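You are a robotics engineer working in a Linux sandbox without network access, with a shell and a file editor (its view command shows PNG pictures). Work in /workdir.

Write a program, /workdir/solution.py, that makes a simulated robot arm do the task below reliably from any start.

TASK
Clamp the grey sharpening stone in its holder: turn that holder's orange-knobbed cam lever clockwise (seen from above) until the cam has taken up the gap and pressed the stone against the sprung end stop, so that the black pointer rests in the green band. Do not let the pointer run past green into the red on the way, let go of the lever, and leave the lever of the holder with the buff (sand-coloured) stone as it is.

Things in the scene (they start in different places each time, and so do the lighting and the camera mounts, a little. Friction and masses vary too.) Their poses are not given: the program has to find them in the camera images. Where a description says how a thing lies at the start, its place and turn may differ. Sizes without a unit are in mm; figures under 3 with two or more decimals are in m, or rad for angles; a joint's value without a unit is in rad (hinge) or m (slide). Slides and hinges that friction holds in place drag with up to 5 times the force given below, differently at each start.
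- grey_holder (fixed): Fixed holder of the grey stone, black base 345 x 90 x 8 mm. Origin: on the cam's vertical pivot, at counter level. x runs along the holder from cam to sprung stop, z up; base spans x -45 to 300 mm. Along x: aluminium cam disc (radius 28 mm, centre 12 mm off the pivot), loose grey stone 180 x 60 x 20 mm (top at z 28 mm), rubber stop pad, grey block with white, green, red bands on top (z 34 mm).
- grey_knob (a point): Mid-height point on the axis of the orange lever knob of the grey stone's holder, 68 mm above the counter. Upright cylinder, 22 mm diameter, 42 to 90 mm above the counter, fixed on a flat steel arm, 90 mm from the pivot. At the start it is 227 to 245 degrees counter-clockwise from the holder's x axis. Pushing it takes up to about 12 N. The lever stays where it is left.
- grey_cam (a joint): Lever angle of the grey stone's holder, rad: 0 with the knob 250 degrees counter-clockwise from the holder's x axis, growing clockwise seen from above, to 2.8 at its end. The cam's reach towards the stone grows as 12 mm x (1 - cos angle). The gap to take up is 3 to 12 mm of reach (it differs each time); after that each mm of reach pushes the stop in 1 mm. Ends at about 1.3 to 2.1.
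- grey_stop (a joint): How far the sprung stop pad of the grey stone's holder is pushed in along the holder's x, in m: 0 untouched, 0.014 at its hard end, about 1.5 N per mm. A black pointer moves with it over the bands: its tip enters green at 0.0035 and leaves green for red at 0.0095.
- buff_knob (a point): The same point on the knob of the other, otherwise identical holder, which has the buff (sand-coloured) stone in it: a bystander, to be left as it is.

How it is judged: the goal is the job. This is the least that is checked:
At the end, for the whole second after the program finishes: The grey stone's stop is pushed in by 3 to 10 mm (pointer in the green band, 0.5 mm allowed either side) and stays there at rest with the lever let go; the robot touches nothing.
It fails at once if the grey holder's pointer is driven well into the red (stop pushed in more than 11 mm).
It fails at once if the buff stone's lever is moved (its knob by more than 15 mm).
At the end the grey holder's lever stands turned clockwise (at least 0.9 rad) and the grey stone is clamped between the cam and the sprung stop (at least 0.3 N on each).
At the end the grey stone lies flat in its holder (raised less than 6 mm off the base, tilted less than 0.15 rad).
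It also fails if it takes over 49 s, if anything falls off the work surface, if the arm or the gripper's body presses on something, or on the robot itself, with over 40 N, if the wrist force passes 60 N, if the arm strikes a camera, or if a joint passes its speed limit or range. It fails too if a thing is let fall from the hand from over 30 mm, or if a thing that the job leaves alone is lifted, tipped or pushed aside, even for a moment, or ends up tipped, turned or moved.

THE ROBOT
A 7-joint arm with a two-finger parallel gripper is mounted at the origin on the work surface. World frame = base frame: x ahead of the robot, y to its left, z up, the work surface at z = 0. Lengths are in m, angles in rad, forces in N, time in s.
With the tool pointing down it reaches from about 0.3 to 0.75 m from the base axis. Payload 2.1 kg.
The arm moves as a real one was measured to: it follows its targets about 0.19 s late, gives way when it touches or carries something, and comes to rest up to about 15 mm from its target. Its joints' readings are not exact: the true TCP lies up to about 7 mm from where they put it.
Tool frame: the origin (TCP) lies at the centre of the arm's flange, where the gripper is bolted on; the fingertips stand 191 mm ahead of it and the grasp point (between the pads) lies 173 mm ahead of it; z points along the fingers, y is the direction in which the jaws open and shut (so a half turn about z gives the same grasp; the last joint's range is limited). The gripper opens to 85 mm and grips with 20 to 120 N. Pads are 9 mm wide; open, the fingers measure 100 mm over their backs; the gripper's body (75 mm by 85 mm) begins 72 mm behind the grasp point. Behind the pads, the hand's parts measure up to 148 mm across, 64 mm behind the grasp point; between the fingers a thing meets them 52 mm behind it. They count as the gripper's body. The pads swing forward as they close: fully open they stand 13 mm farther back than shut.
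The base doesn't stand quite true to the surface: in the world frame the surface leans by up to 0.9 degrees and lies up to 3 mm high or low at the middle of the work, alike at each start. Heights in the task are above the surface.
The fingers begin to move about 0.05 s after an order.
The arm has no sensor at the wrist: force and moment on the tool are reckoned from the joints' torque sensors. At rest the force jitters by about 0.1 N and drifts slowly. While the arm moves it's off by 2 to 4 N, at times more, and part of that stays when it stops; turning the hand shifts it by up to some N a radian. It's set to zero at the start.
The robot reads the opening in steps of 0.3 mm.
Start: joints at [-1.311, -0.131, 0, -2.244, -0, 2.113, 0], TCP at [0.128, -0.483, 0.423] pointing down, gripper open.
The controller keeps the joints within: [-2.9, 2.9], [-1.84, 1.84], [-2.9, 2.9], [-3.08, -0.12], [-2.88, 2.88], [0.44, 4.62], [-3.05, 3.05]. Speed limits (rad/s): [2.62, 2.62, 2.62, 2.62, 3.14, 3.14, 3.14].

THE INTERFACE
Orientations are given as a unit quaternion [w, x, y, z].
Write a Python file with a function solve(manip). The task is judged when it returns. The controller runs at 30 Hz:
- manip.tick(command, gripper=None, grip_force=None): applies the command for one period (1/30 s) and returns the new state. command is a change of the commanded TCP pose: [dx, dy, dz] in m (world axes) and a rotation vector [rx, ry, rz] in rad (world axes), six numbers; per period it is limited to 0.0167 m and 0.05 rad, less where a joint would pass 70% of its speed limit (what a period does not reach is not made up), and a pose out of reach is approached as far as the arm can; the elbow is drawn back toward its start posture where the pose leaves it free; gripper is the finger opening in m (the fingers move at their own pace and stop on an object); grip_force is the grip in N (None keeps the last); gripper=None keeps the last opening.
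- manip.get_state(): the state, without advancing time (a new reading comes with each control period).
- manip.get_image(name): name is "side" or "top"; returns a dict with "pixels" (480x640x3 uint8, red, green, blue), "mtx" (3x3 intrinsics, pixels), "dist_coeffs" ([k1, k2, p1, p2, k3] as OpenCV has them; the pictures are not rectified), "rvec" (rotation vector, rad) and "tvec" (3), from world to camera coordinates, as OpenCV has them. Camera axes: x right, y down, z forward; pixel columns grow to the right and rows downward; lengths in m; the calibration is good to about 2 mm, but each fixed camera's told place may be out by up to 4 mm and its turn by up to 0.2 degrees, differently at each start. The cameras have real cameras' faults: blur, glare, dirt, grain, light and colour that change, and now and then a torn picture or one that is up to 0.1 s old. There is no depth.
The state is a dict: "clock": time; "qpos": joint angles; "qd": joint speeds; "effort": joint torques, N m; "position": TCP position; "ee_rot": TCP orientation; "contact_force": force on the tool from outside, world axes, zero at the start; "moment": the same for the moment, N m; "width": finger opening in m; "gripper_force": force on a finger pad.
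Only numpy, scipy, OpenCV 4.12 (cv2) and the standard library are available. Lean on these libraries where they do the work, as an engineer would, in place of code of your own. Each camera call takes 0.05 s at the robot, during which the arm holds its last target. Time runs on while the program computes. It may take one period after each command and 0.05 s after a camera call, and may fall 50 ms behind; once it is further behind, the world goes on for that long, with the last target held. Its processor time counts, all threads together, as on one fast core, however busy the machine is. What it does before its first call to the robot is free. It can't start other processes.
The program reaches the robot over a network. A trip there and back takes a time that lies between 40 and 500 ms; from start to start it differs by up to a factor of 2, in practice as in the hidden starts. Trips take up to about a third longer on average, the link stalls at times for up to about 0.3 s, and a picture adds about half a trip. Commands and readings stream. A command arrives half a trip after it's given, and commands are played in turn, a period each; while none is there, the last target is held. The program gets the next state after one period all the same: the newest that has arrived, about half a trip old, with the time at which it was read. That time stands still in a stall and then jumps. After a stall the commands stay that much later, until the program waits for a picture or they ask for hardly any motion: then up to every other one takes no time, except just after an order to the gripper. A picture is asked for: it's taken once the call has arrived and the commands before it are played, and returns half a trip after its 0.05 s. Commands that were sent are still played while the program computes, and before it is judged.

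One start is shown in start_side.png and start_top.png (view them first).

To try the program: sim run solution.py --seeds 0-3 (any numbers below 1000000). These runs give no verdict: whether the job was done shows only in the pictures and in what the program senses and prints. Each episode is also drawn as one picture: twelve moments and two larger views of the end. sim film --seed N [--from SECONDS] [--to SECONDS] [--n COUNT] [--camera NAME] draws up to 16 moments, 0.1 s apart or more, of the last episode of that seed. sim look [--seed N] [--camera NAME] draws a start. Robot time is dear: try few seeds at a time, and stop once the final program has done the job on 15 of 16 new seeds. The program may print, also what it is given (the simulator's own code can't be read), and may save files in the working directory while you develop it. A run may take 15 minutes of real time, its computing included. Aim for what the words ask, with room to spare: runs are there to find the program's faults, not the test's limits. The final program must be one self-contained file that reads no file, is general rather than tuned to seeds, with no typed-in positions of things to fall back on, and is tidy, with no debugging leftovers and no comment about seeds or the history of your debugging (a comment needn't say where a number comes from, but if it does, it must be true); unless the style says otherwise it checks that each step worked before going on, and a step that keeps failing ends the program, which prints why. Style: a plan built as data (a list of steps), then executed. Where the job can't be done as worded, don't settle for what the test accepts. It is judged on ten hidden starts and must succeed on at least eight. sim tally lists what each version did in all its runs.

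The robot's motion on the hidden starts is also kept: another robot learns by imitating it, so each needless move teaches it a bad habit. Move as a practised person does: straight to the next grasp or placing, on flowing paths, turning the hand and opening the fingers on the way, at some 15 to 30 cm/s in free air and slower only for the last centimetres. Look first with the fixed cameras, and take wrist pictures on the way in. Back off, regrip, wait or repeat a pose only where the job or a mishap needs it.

View /workdir/start_side.png

View /workdir/start_top.png

```bash
cd /workdir; ls -la; sim --help; sim run --help; sim look --help; sim film --help; nproc; python3 -c "import cv2,scipy,numpy;print(cv2.__version__,scipy.__version__,numpy.__version__)"
```

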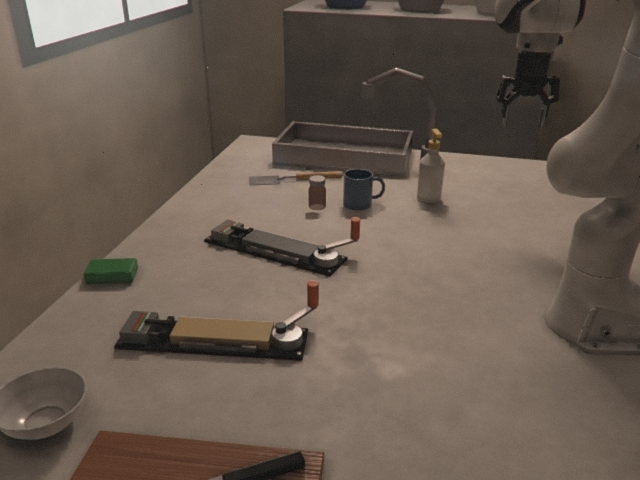

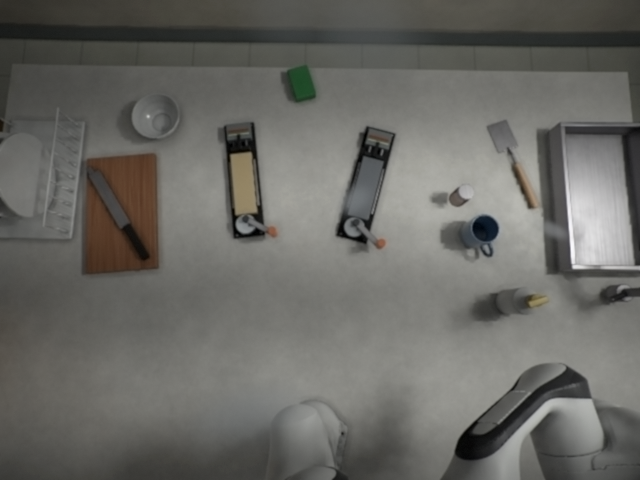

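```text
total 668
drwxr-xr-x  3 agent agent   4096 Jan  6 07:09 .
drwxr-xr-x 23 root  root    4096 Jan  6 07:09 ..
drwxr-xr-x  2 agent agent   4096 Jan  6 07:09 pics
-rw-r--r--  1 agent agent 387022 Jan  1  1970 start_side.png
-rw-r--r--  1 agent agent 278679 Jan  1  1970 start_top.png
usage: sim [-h] {run,look,film,tally} ...

positional arguments:
  {run,look,film,tally}

options:
  -h, --help            show this help message and exit
usage: sim run [-h] [--seeds SEEDS] [--film] program

positional arguments:
  program

options:
  -h, --help     show this help message and exit
  --seeds SEEDS
  --film
usage: sim look [-h] [--seed SEED] [--camera CAMERA]

options:
  -h, --help       show this help message and exit
  --seed SEED
  --camera CAMERA
usage: sim film [-h] [--seed SEED] [--from START] [--to STOP] [--n N]
                [--camera CAMERA]

options:
  -h, --help       show this help message and exit
  --seed SEED
  --from START
  --to STOP
  --n N
  --camera CAMERA
4
4.12.0 1.16.1 2.3.5
```

```bash
cd /workdir; for s in 1 2 3; do sim look --seed $s; done; ls pics; python3 -c "
import cv2
a=cv2.imread('start_top.png')[110:260,200:420];b=cv2.imread('start_side.png')[205:365,105:375]
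cv2.imwrite('z1.png',cv2.resize(a,None,fx=6,fy=6,interpolation=cv2.INTER_CUBIC));cv2.imwrite('z2.png',cv2.resize(b,None,fx=5,fy=5,interpolation=cv2.INTER_CUBIC))"
```

View /workdir/z1.png

View /workdir/z2.png

```text
picture: /workdir/pics/look_1.png
picture: /workdir/pics/look_2.png
picture: /workdir/pics/look_3.png
look_1.png
look_2.png
look_3.png
```

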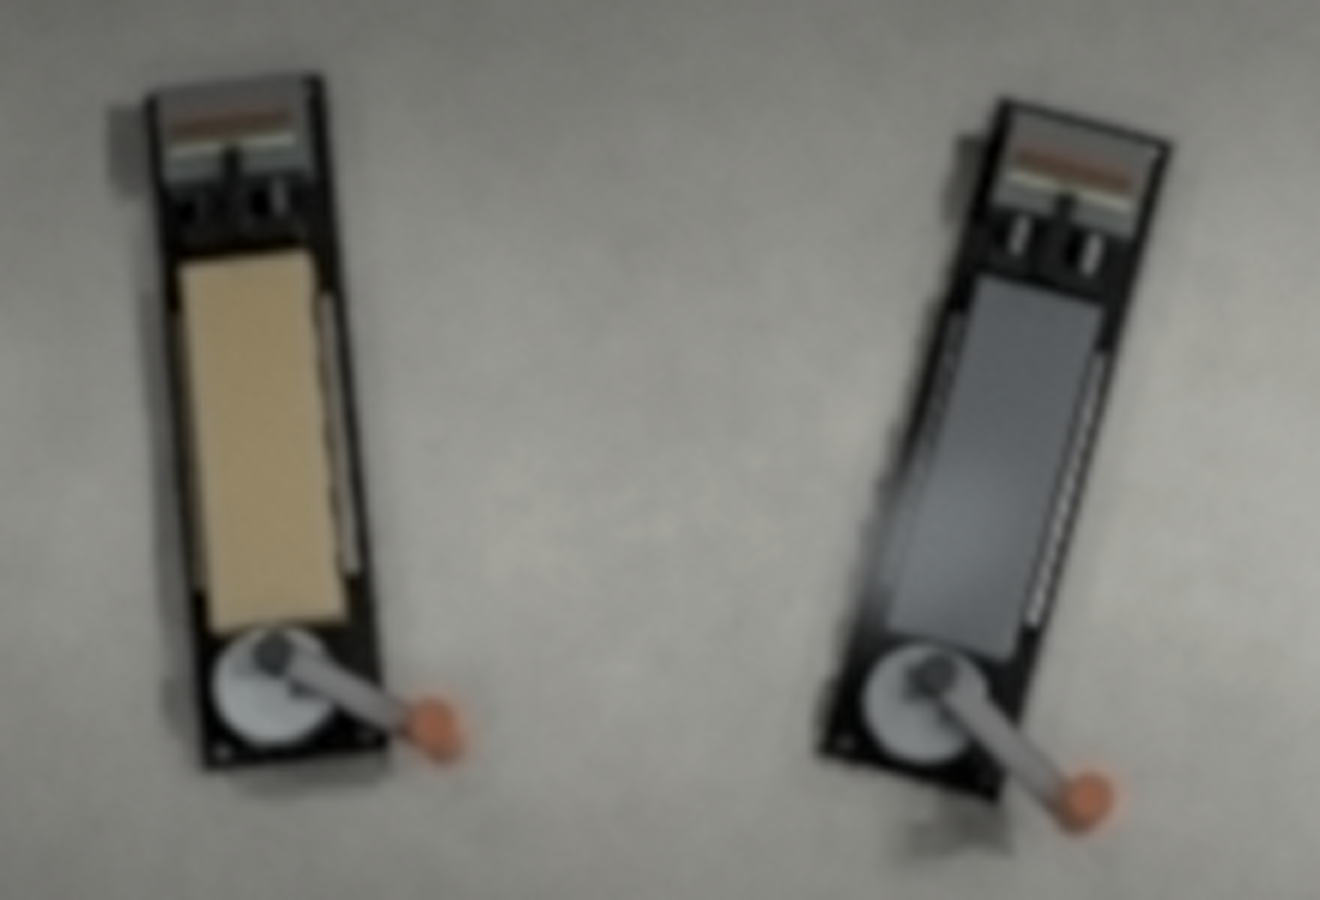

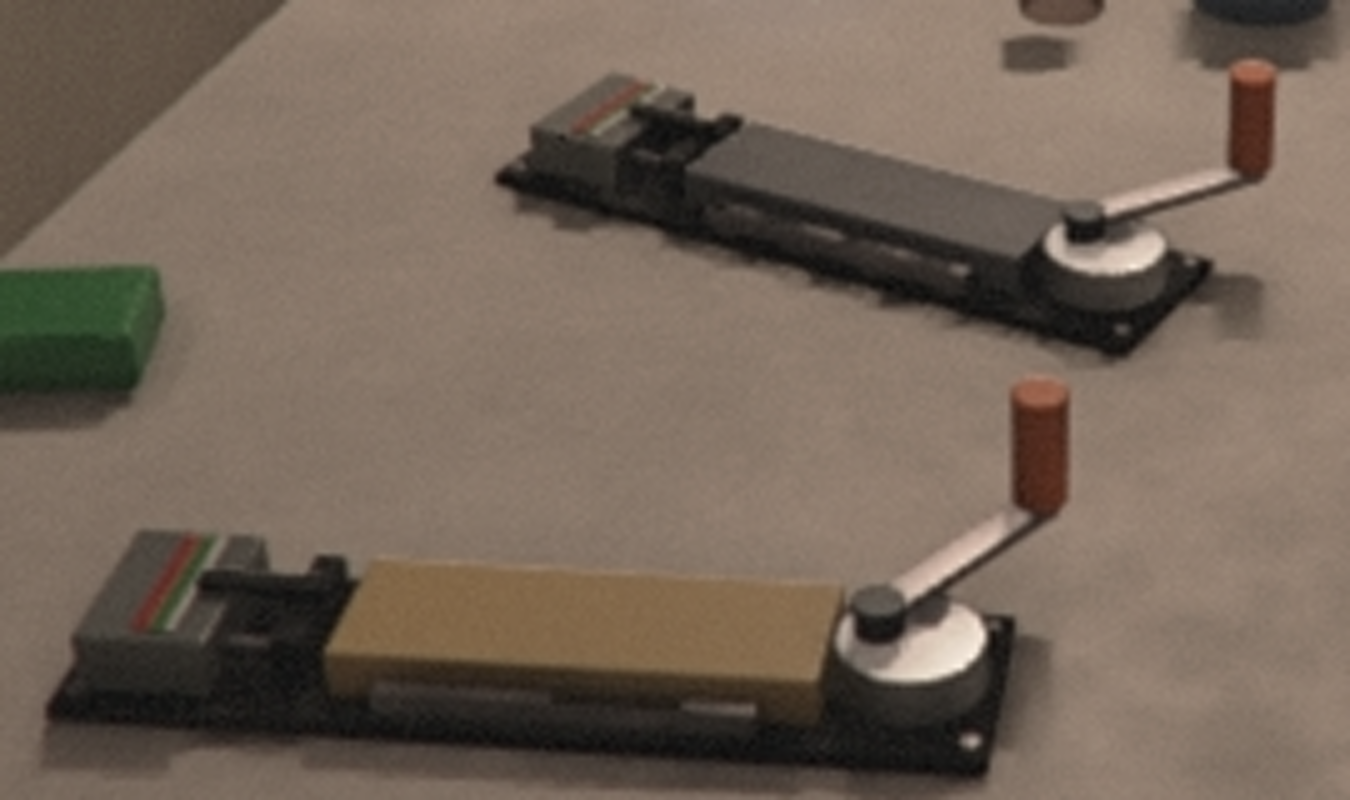

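View /workdir/pics/look_1.png

View /workdir/pics/look_2.png

View /workdir/pics/look_3.png

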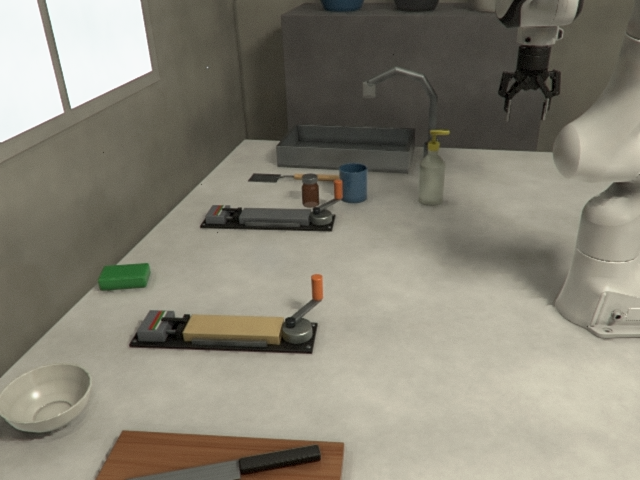

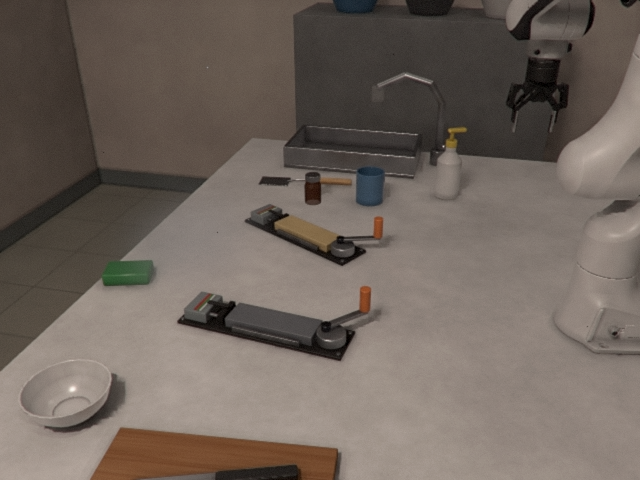

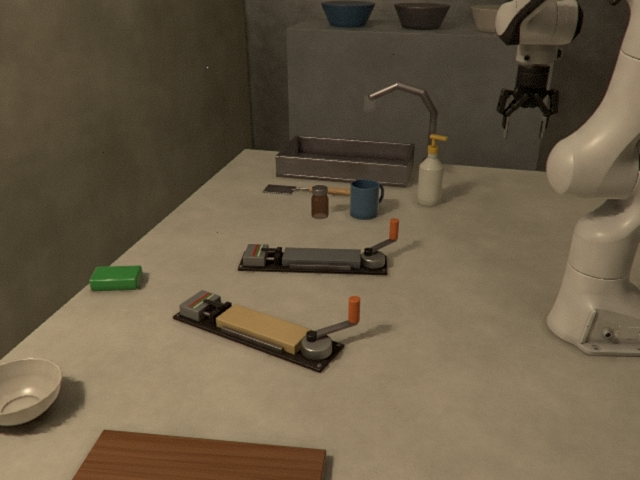

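```bash
cd /workdir; mkdir -p data; cat > cap.py <<'E'
import pickle,glob,numpy as np
def solve(m):
    s=m.get_state(); out={'state':s,'top':[],'side':[]}
    t=[]
    for i in range(3):
        for n in('top','side'):
            out[n].append(m.get_image(n)); t.append(m.get_state()['clock'])
    print(np.round(t,2))
    k=len(glob.glob('/workdir/data/cap*.pkl'))
    import time
    pickle.dump(out,open('/workdir/data/cap%d.pkl'%(time.time()*1000%1e9),'wb'))
    if k==0:
        print(s)
        for n in('top','side'): print({a:b for a,b in out[n][0].items() if a!='pixels'})
E
sim run cap.py --seeds 0-7; ls data pics
```

```text
seed 0: ran (2.01 s)
  peaks (forces smoothed over 0.04 s; joint_speed as a share of its limit): {'wrist_N': 0.1, 'joint_speed': 0.0}
  printed:
    [0.1  0.21 0.35 0.47 0.58 0.69]
seed 1: ran (2.13 s)
  peaks (forces smoothed over 0.04 s; joint_speed as a share of its limit): {'wrist_N': 0.1, 'joint_speed': 0.0}
  printed:
    [0.12 0.25 0.39 0.53 0.68 0.81]
seed 2: ran (2.04 s)
  peaks (forces smoothed over 0.04 s; joint_speed as a share of its limit): {'wrist_N': 0.1, 'joint_speed': 0.0}
  printed:
    [0.1  0.22 0.34 0.47 0.59 0.72]
seed 3: ran (1.97 s)
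  peaks (forces smoothed over 0.04 s; joint_speed as a share of its limit): {'wrist_N': 0.1, 'joint_speed': 0.0}
  printed:
    [0.1  0.21 0.32 0.43 0.54 0.66]
    {'clock': 0.0, 'qpos': array([-1.31099852e+00, -1.31826691e-01,  8.18500895e-04, -2.24298091e+00,
            4.43235764e-06,  2.11283818e+00,  1.51250310e-06]), 'qd': array([ 1.84851838e-04, -3.46994434e-04, -1.21947168e-04, -1.07706753e-03,
            7.77893495e-05, -6.45074768e-05, -3.72626211e-04]), 'effort': array([ 1.04204456e-01, -2.61590366e+01, -2.28318756e-02,  2.28463666e+01,
            6.90307636e-01,  2.35201406e+00,  4.86556227e-02]), 'position': array([ 0.12888508, -0.48326728,  0.42342445]), 'ee_rot': array([ 5.54100404e-04,  7.92989520e-01, -6.09234692e-01,  6.36049650e-04]), 'contact_force': array([0., 0., 0.]), 'moment': array([-0.00167357, -0.00232657, -0.00355772]), 'gripper_force': 0.0, 'width': 0.08534599999999999}
    {'mtx': array([[425.72,   0.  , 319.5 ],
           [  0.  , 425.72, 239.5 ],
           [  0.  ,   0.  ,   1.  ]]), 'dist_coeffs': array([-0.05,  0.06,  0.  ,  0.  ,  0.  ]), 'rvec': array([ 2.15336162, -2.10466483,  0.18229032]), 'tvec': array([-0.02083099,  0.50873003,  1.14162656])}
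    {'mtx': array([[605.06666667,   0.        , 336.3       ],
           [  0.        , 605.06666667, 253.76666667],
           [  0.        ,   0.        ,   1.        ]]), 'dist_coeffs': array([-0.0024,  0.    ,  0.    ,  0.    ,  0.    ]), 'rvec': array([ 0.28599625, -2.57997612,  1.59159064]), 'tvec': array([0.48932901, 0.14788727, 1.20132972])}
seed 4: ran (1.98 s)
  peaks (forces smoothed over 0.04 s; joint_speed as a share of its limit): {'wrist_N': 0.1, 'joint_speed': 0.0}
  printed:
    [0.1  0.21 0.32 0.44 0.55 0.67]
seed 5: ran (2.11 s)
  peaks (forces smoothed over 0.04 s; joint_speed as a share of its limit): {'wrist_N': 0.1, 'joint_speed': 0.0}
  printed:
    [0.11 0.24 0.38 0.52 0.65 0.78]
seed 6: ran (1.97 s)
  peaks (forces smoothed over 0.04 s; joint_speed as a share of its limit): {'wrist_N': 0.1, 'joint_speed': 0.0}
  printed:
    [0.09 0.21 0.32 0.43 0.54 0.66]
seed 7: ran (2.2 s)
  peaks (forces smoothed over 0.04 s; joint_speed as a share of its limit): {'wrist_N': 0.1, 'joint_speed': 0.0}
  printed:
    [0.12 0.27 0.42 0.56 0.72 0.87]
8 run
data:
cap219511296.pkl
cap219511361.pkl
cap219511520.pkl
cap219512117.pkl
cap219516827.pkl
cap219516837.pkl
cap219516884.pkl
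cap219517928.pkl

pics:
look_1.png
look_2.png
look_3.png
```

```bash
cd /workdir; cat > v.py <<'E'
import pickle,glob,numpy as np,cv2
fs=sorted(glob.glob('data/cap*.pkl'))
T=[];S=[]
for f in fs:
    d=pickle.load(open(f,'rb'))
    for n in('top','side'):
        im=d[n][0];R=cv2.Rodrigues(im['rvec'])[0];print(n,np.round(-R.T@im['tvec'],3),np.round(R[2],2),end=' ')
    print()
    T.append(cv2.resize(d['top'][0]['pixels'][90:300,170:470,::-1],None,fx=1.6,fy=1.6,interpolation=cv2.INTER_CUBIC))
    S.append(cv2.resize(d['side'][0]['pixels'][170:380,110:410,::-1],None,fx=1.6,fy=1.6,interpolation=cv2.INTER_CUBIC))
cv2.imwrite('z1.png',np.vstack([np.hstack(T[:4]),np.hstack(S[:4]),np.hstack(T[4:]),np.hstack(S[4:])]))
E
python3 v.py
```

View /workdir/z1.png

```text
top [ 0.304 -0.015  1.212] [ 0.17  0.01 -0.98] side [0.278 1.089 0.665] [ 0.18 -0.87 -0.45] 
top [0.291 0.002 1.211] [ 0.2  -0.03 -0.98] side [0.294 1.084 0.701] [ 0.19 -0.86 -0.48] 
top [ 0.281 -0.016  1.208] [ 0.21 -0.01 -0.98] side [0.298 1.081 0.679] [ 0.17 -0.86 -0.48] 
top [ 0.296 -0.026  1.185] [ 0.2  -0.01 -0.98] side [0.299 1.067 0.665] [ 0.18 -0.86 -0.47] 
top [ 0.318 -0.03   1.2  ] [ 0.18 -0.01 -0.98] side [0.3   1.065 0.677] [ 0.16 -0.87 -0.46] 
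top [ 0.29  -0.004  1.199] [ 0.2  -0.03 -0.98] side [0.283 1.078 0.684] [ 0.18 -0.87 -0.46] 
top [ 0.282 -0.029  1.212] [ 0.21  0.01 -0.98] side [0.314 1.055 0.694] [ 0.15 -0.86 -0.49] 
top [ 0.278 -0.025  1.192] [ 0.21  0.01 -0.98] side [0.281 1.061 0.685] [ 0.18 -0.85 -0.49]
```

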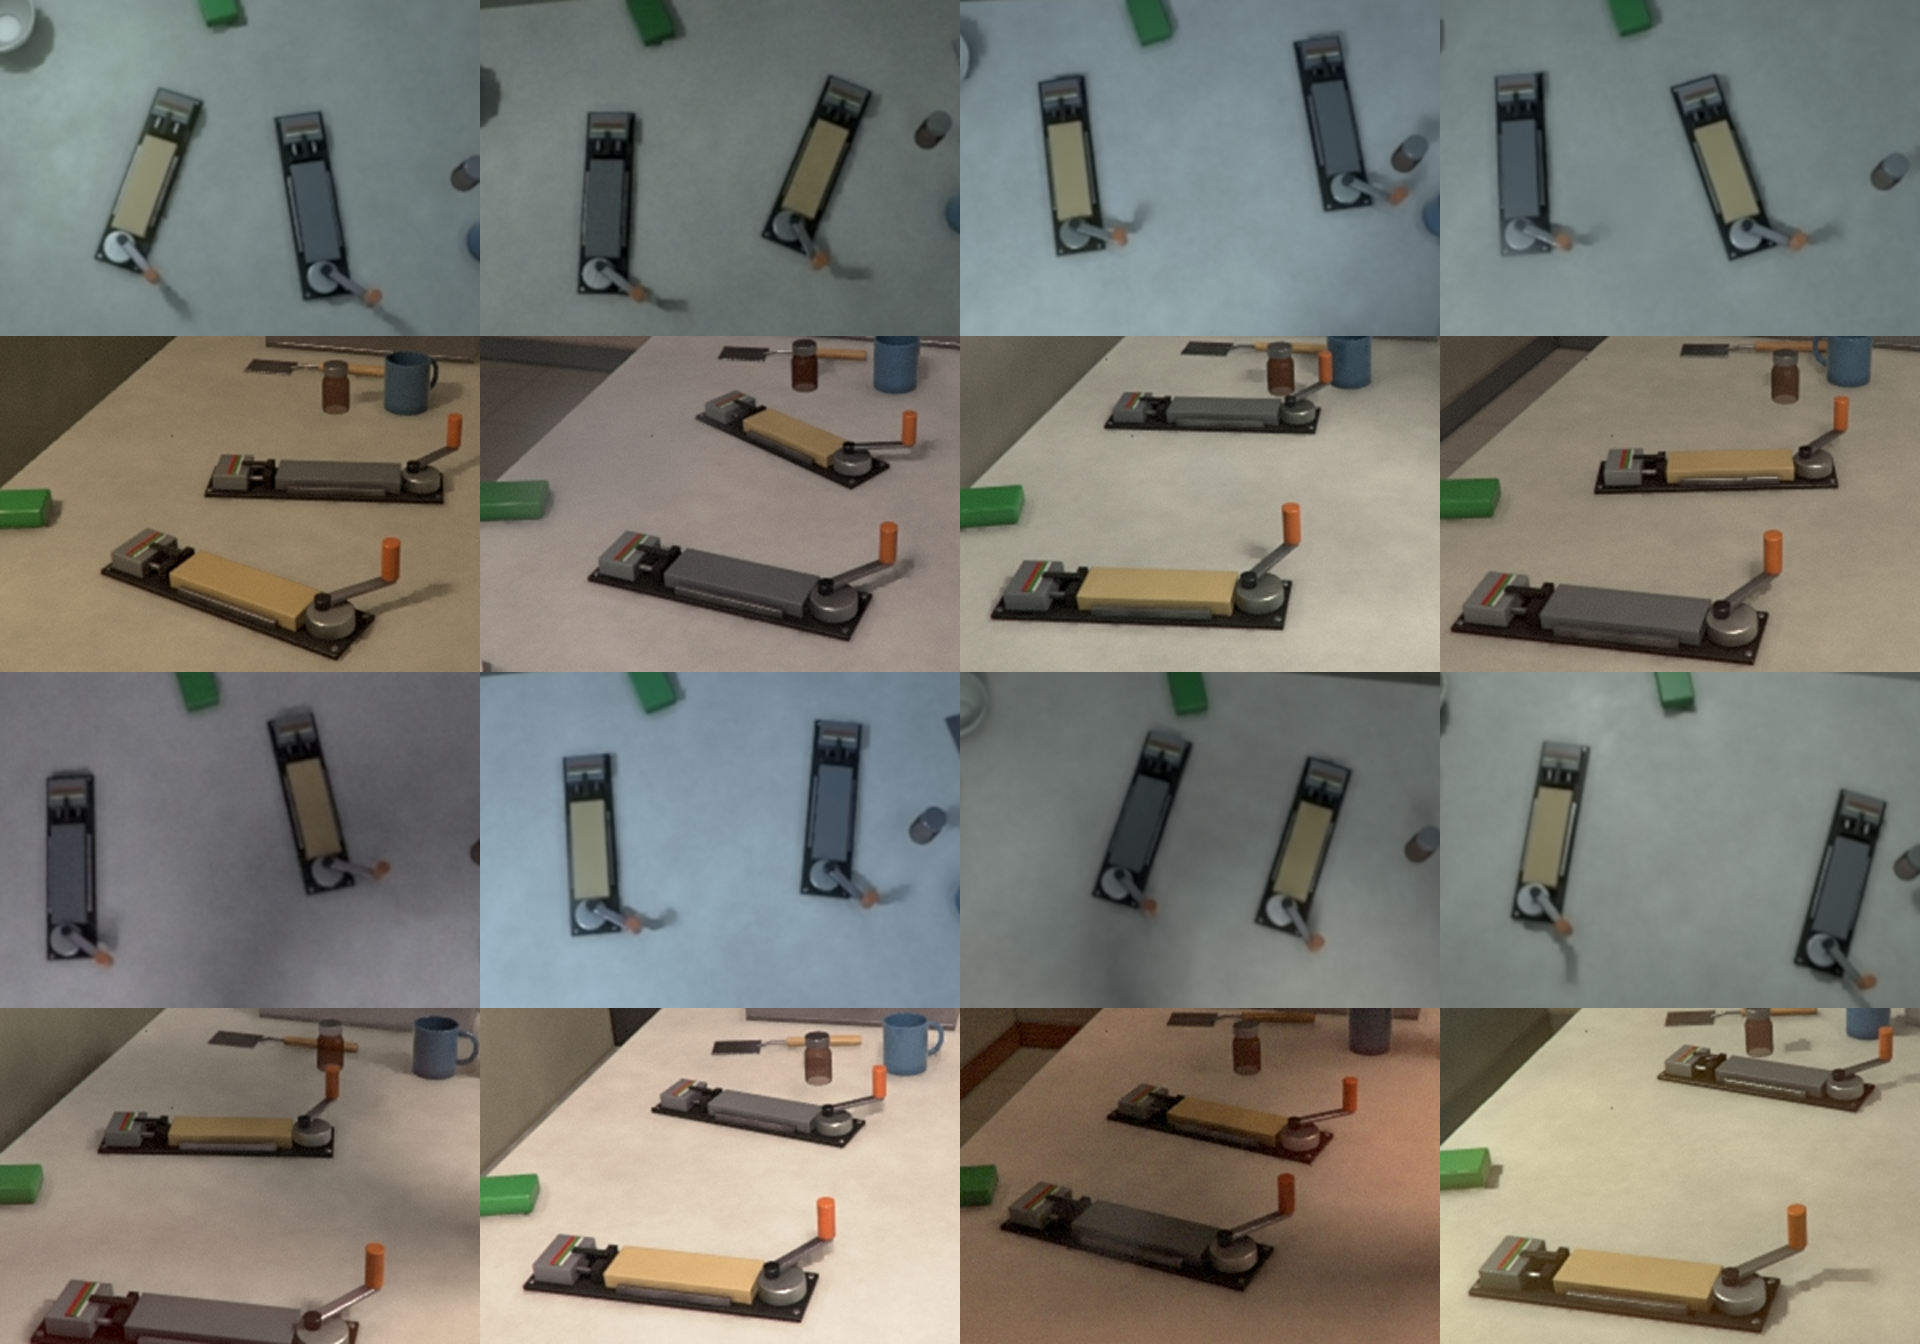

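```bash
cd /workdir; sim look --seed 1 --camera x; cat > c.py <<'E'
import pickle,glob,numpy as np,cv2,time
def proj(im,P):
    P=np.asarray(P,float);R=cv2.Rodrigues(im['rvec'])[0]
    c=P@R.T+im['tvec'];u=c[...,:2]/c[...,2:];r=(u**2).sum(-1,keepdims=True);k=im['dist_coeffs']
    u=u*(1+k[0]*r+k[1]*r*r);K=im['mtx'];return u*[K[0,0],K[1,1]]+K[:2,2]
def samp(im,pix,P):
    uv=proj(im,P).astype(np.float32);return cv2.remap(pix,uv[...,0],uv[...,1],cv2.INTER_CUBIC,borderMode=cv2.BORDER_REPLICATE)
def coarse(im):
    res=.003;xs=np.arange(.2,1.0,res);ys=np.arange(-.55,.55,res)
    X,Y=np.meshgrid(xs,ys);g=samp(im,im['pixels'],np.dstack([X,Y,0*X+.008])).astype(np.float32).mean(2)
    g=np.log(g+10)
    best=np.full(g.shape,-1.);arg=best*0
    n=66;a=np.arange(-n,n+1)*res;A,B=np.meshgrid(a,a)
    for yaw in np.radians(np.arange(-45,46,3)):
        u=A*np.cos(yaw)+B*np.sin(yaw);v=-A*np.sin(yaw)+B*np.cos(yaw)
        d=np.maximum(abs(u)-.1725,abs(v)-.045)
        i=(d<0)&(d>-.009);o=(d>0.001)&(d<.012)
        k=(o/o.sum()-i/i.sum()).astype(np.float32)
        s=cv2.filter2D(g,-1,k);m=s>best;best[m]=s[m];arg[m]=yaw
    out=[]
    for _ in range(3):
        j,i=np.unravel_index(best.argmax(),best.shape);yaw=arg[j,i]
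        out.append((xs[i]-.1275*np.cos(yaw),ys[j]-.1275*np.sin(yaw),yaw,best[j,i]))
        u=(X-xs[i])*np.cos(yaw)+(Y-ys[j])*np.sin(yaw);v=-(X-xs[i])*np.sin(yaw)+(Y-ys[j])*np.cos(yaw)
        best[(abs(u)<.3)&(abs(v)<.11)]=-1
    return out
def rect(im,pix,h,z,res=.0005):
    U,V=np.meshgrid(np.arange(-.06,.32,res),np.arange(.06,-.06,-res));c,s=np.cos(h[2]),np.sin(h[2])
    return samp(im,pix,np.dstack([h[0]+c*U-s*V,h[1]+s*U+c*V,0*U+z]))
if __name__=='__main__':
  rows=[]
  for f in sorted(glob.glob('data/cap*.pkl')):
    d=pickle.load(open(f,'rb'));t=time.time();H=coarse(d['top'][0]);print(np.round(H,3).tolist(),time.time()-t)
    for h in H[:2]:
        r=[]
        for n in('top','side'):
            p=np.mean([i['pixels'] for i in d[n]],0).astype(np.float32);q=rect(d[n][0],p,h,.030)
            r.append(np.clip(q/np.percentile(q,85,axis=(0,1)),0,1)**.7*255)
        rows.append(np.hstack(r))
  cv2.imwrite('z1.png',np.vstack(rows[:6])[...,::-1])
  ims=[]
  for k in (3,5,7):
    d=pickle.load(open(sorted(glob.glob('data/cap*.pkl'))[k],'rb'));h=max(coarse(d['top'][0])[:2],key=lambda h:h[1])
    im=d['side'][0];p=np.mean([i['pixels'] for i in d['side']],0).astype(np.float32)
    u,v=proj(im,[h[0]+.13,h[1],.03]).astype(int);ims.append(cv2.resize(np.clip(p[v-40:v+30,u-110:u+110]/200,0,1)**.7*255,None,fx=8,fy=8,interpolation=cv2.INTER_CUBIC))
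  cv2.imwrite('z2.png',np.vstack(ims)[...,::-1])
E
python3 c.py
```

View /workdir/z1.png

View /workdir/z2.png

```text
[[0.461, -0.159, 0.157, 0.767], [0.505, 0.197, -0.314, 0.528], [0.451, 0.481, 0.105, 0.311]] 0.12623095512390137
[[0.558, -0.171, -0.524, 0.887], [0.508, 0.174, -0.105, 0.775], [0.463, 0.484, 0.105, 0.478]] 0.1324481964111328
[[0.565, 0.196, 0.105, 0.8], [0.628, -0.293, 0.105, 0.765], [0.46, 0.493, 0.105, 0.332]] 0.1329202651977539
[[0.553, -0.157, 0.314, 0.677], [0.559, 0.238, 0.052, 0.656], [0.463, 0.484, 0.105, 0.267]] 0.1298656463623047
[[0.624, -0.193, 0.209, 0.792], [0.496, 0.262, 0.052, 0.717], [0.46, 0.487, 0.105, 0.274]] 0.12436056137084961
[[0.579, -0.235, -0.209, 0.779], [0.556, 0.185, 0.0, 0.726], [0.46, 0.481, 0.105, 0.314]] 0.12520265579223633
[[0.585, 0.131, -0.209, 0.751], [0.561, -0.172, -0.209, 0.701], [0.463, 0.487, 0.105, 0.307]] 0.11571741104125977
[[0.498, -0.268, -0.209, 0.727], [0.532, 0.239, 0.0, 0.532], [0.448, 0.484, 0.105, 0.326]] 0.11934590339660645
refused: cameras: side, top
[ WARN:0@1.675] global loadsave.cpp:1063 imwrite_ Unsupported depth image for selected encoder is fallbacked to CV_8U.
```

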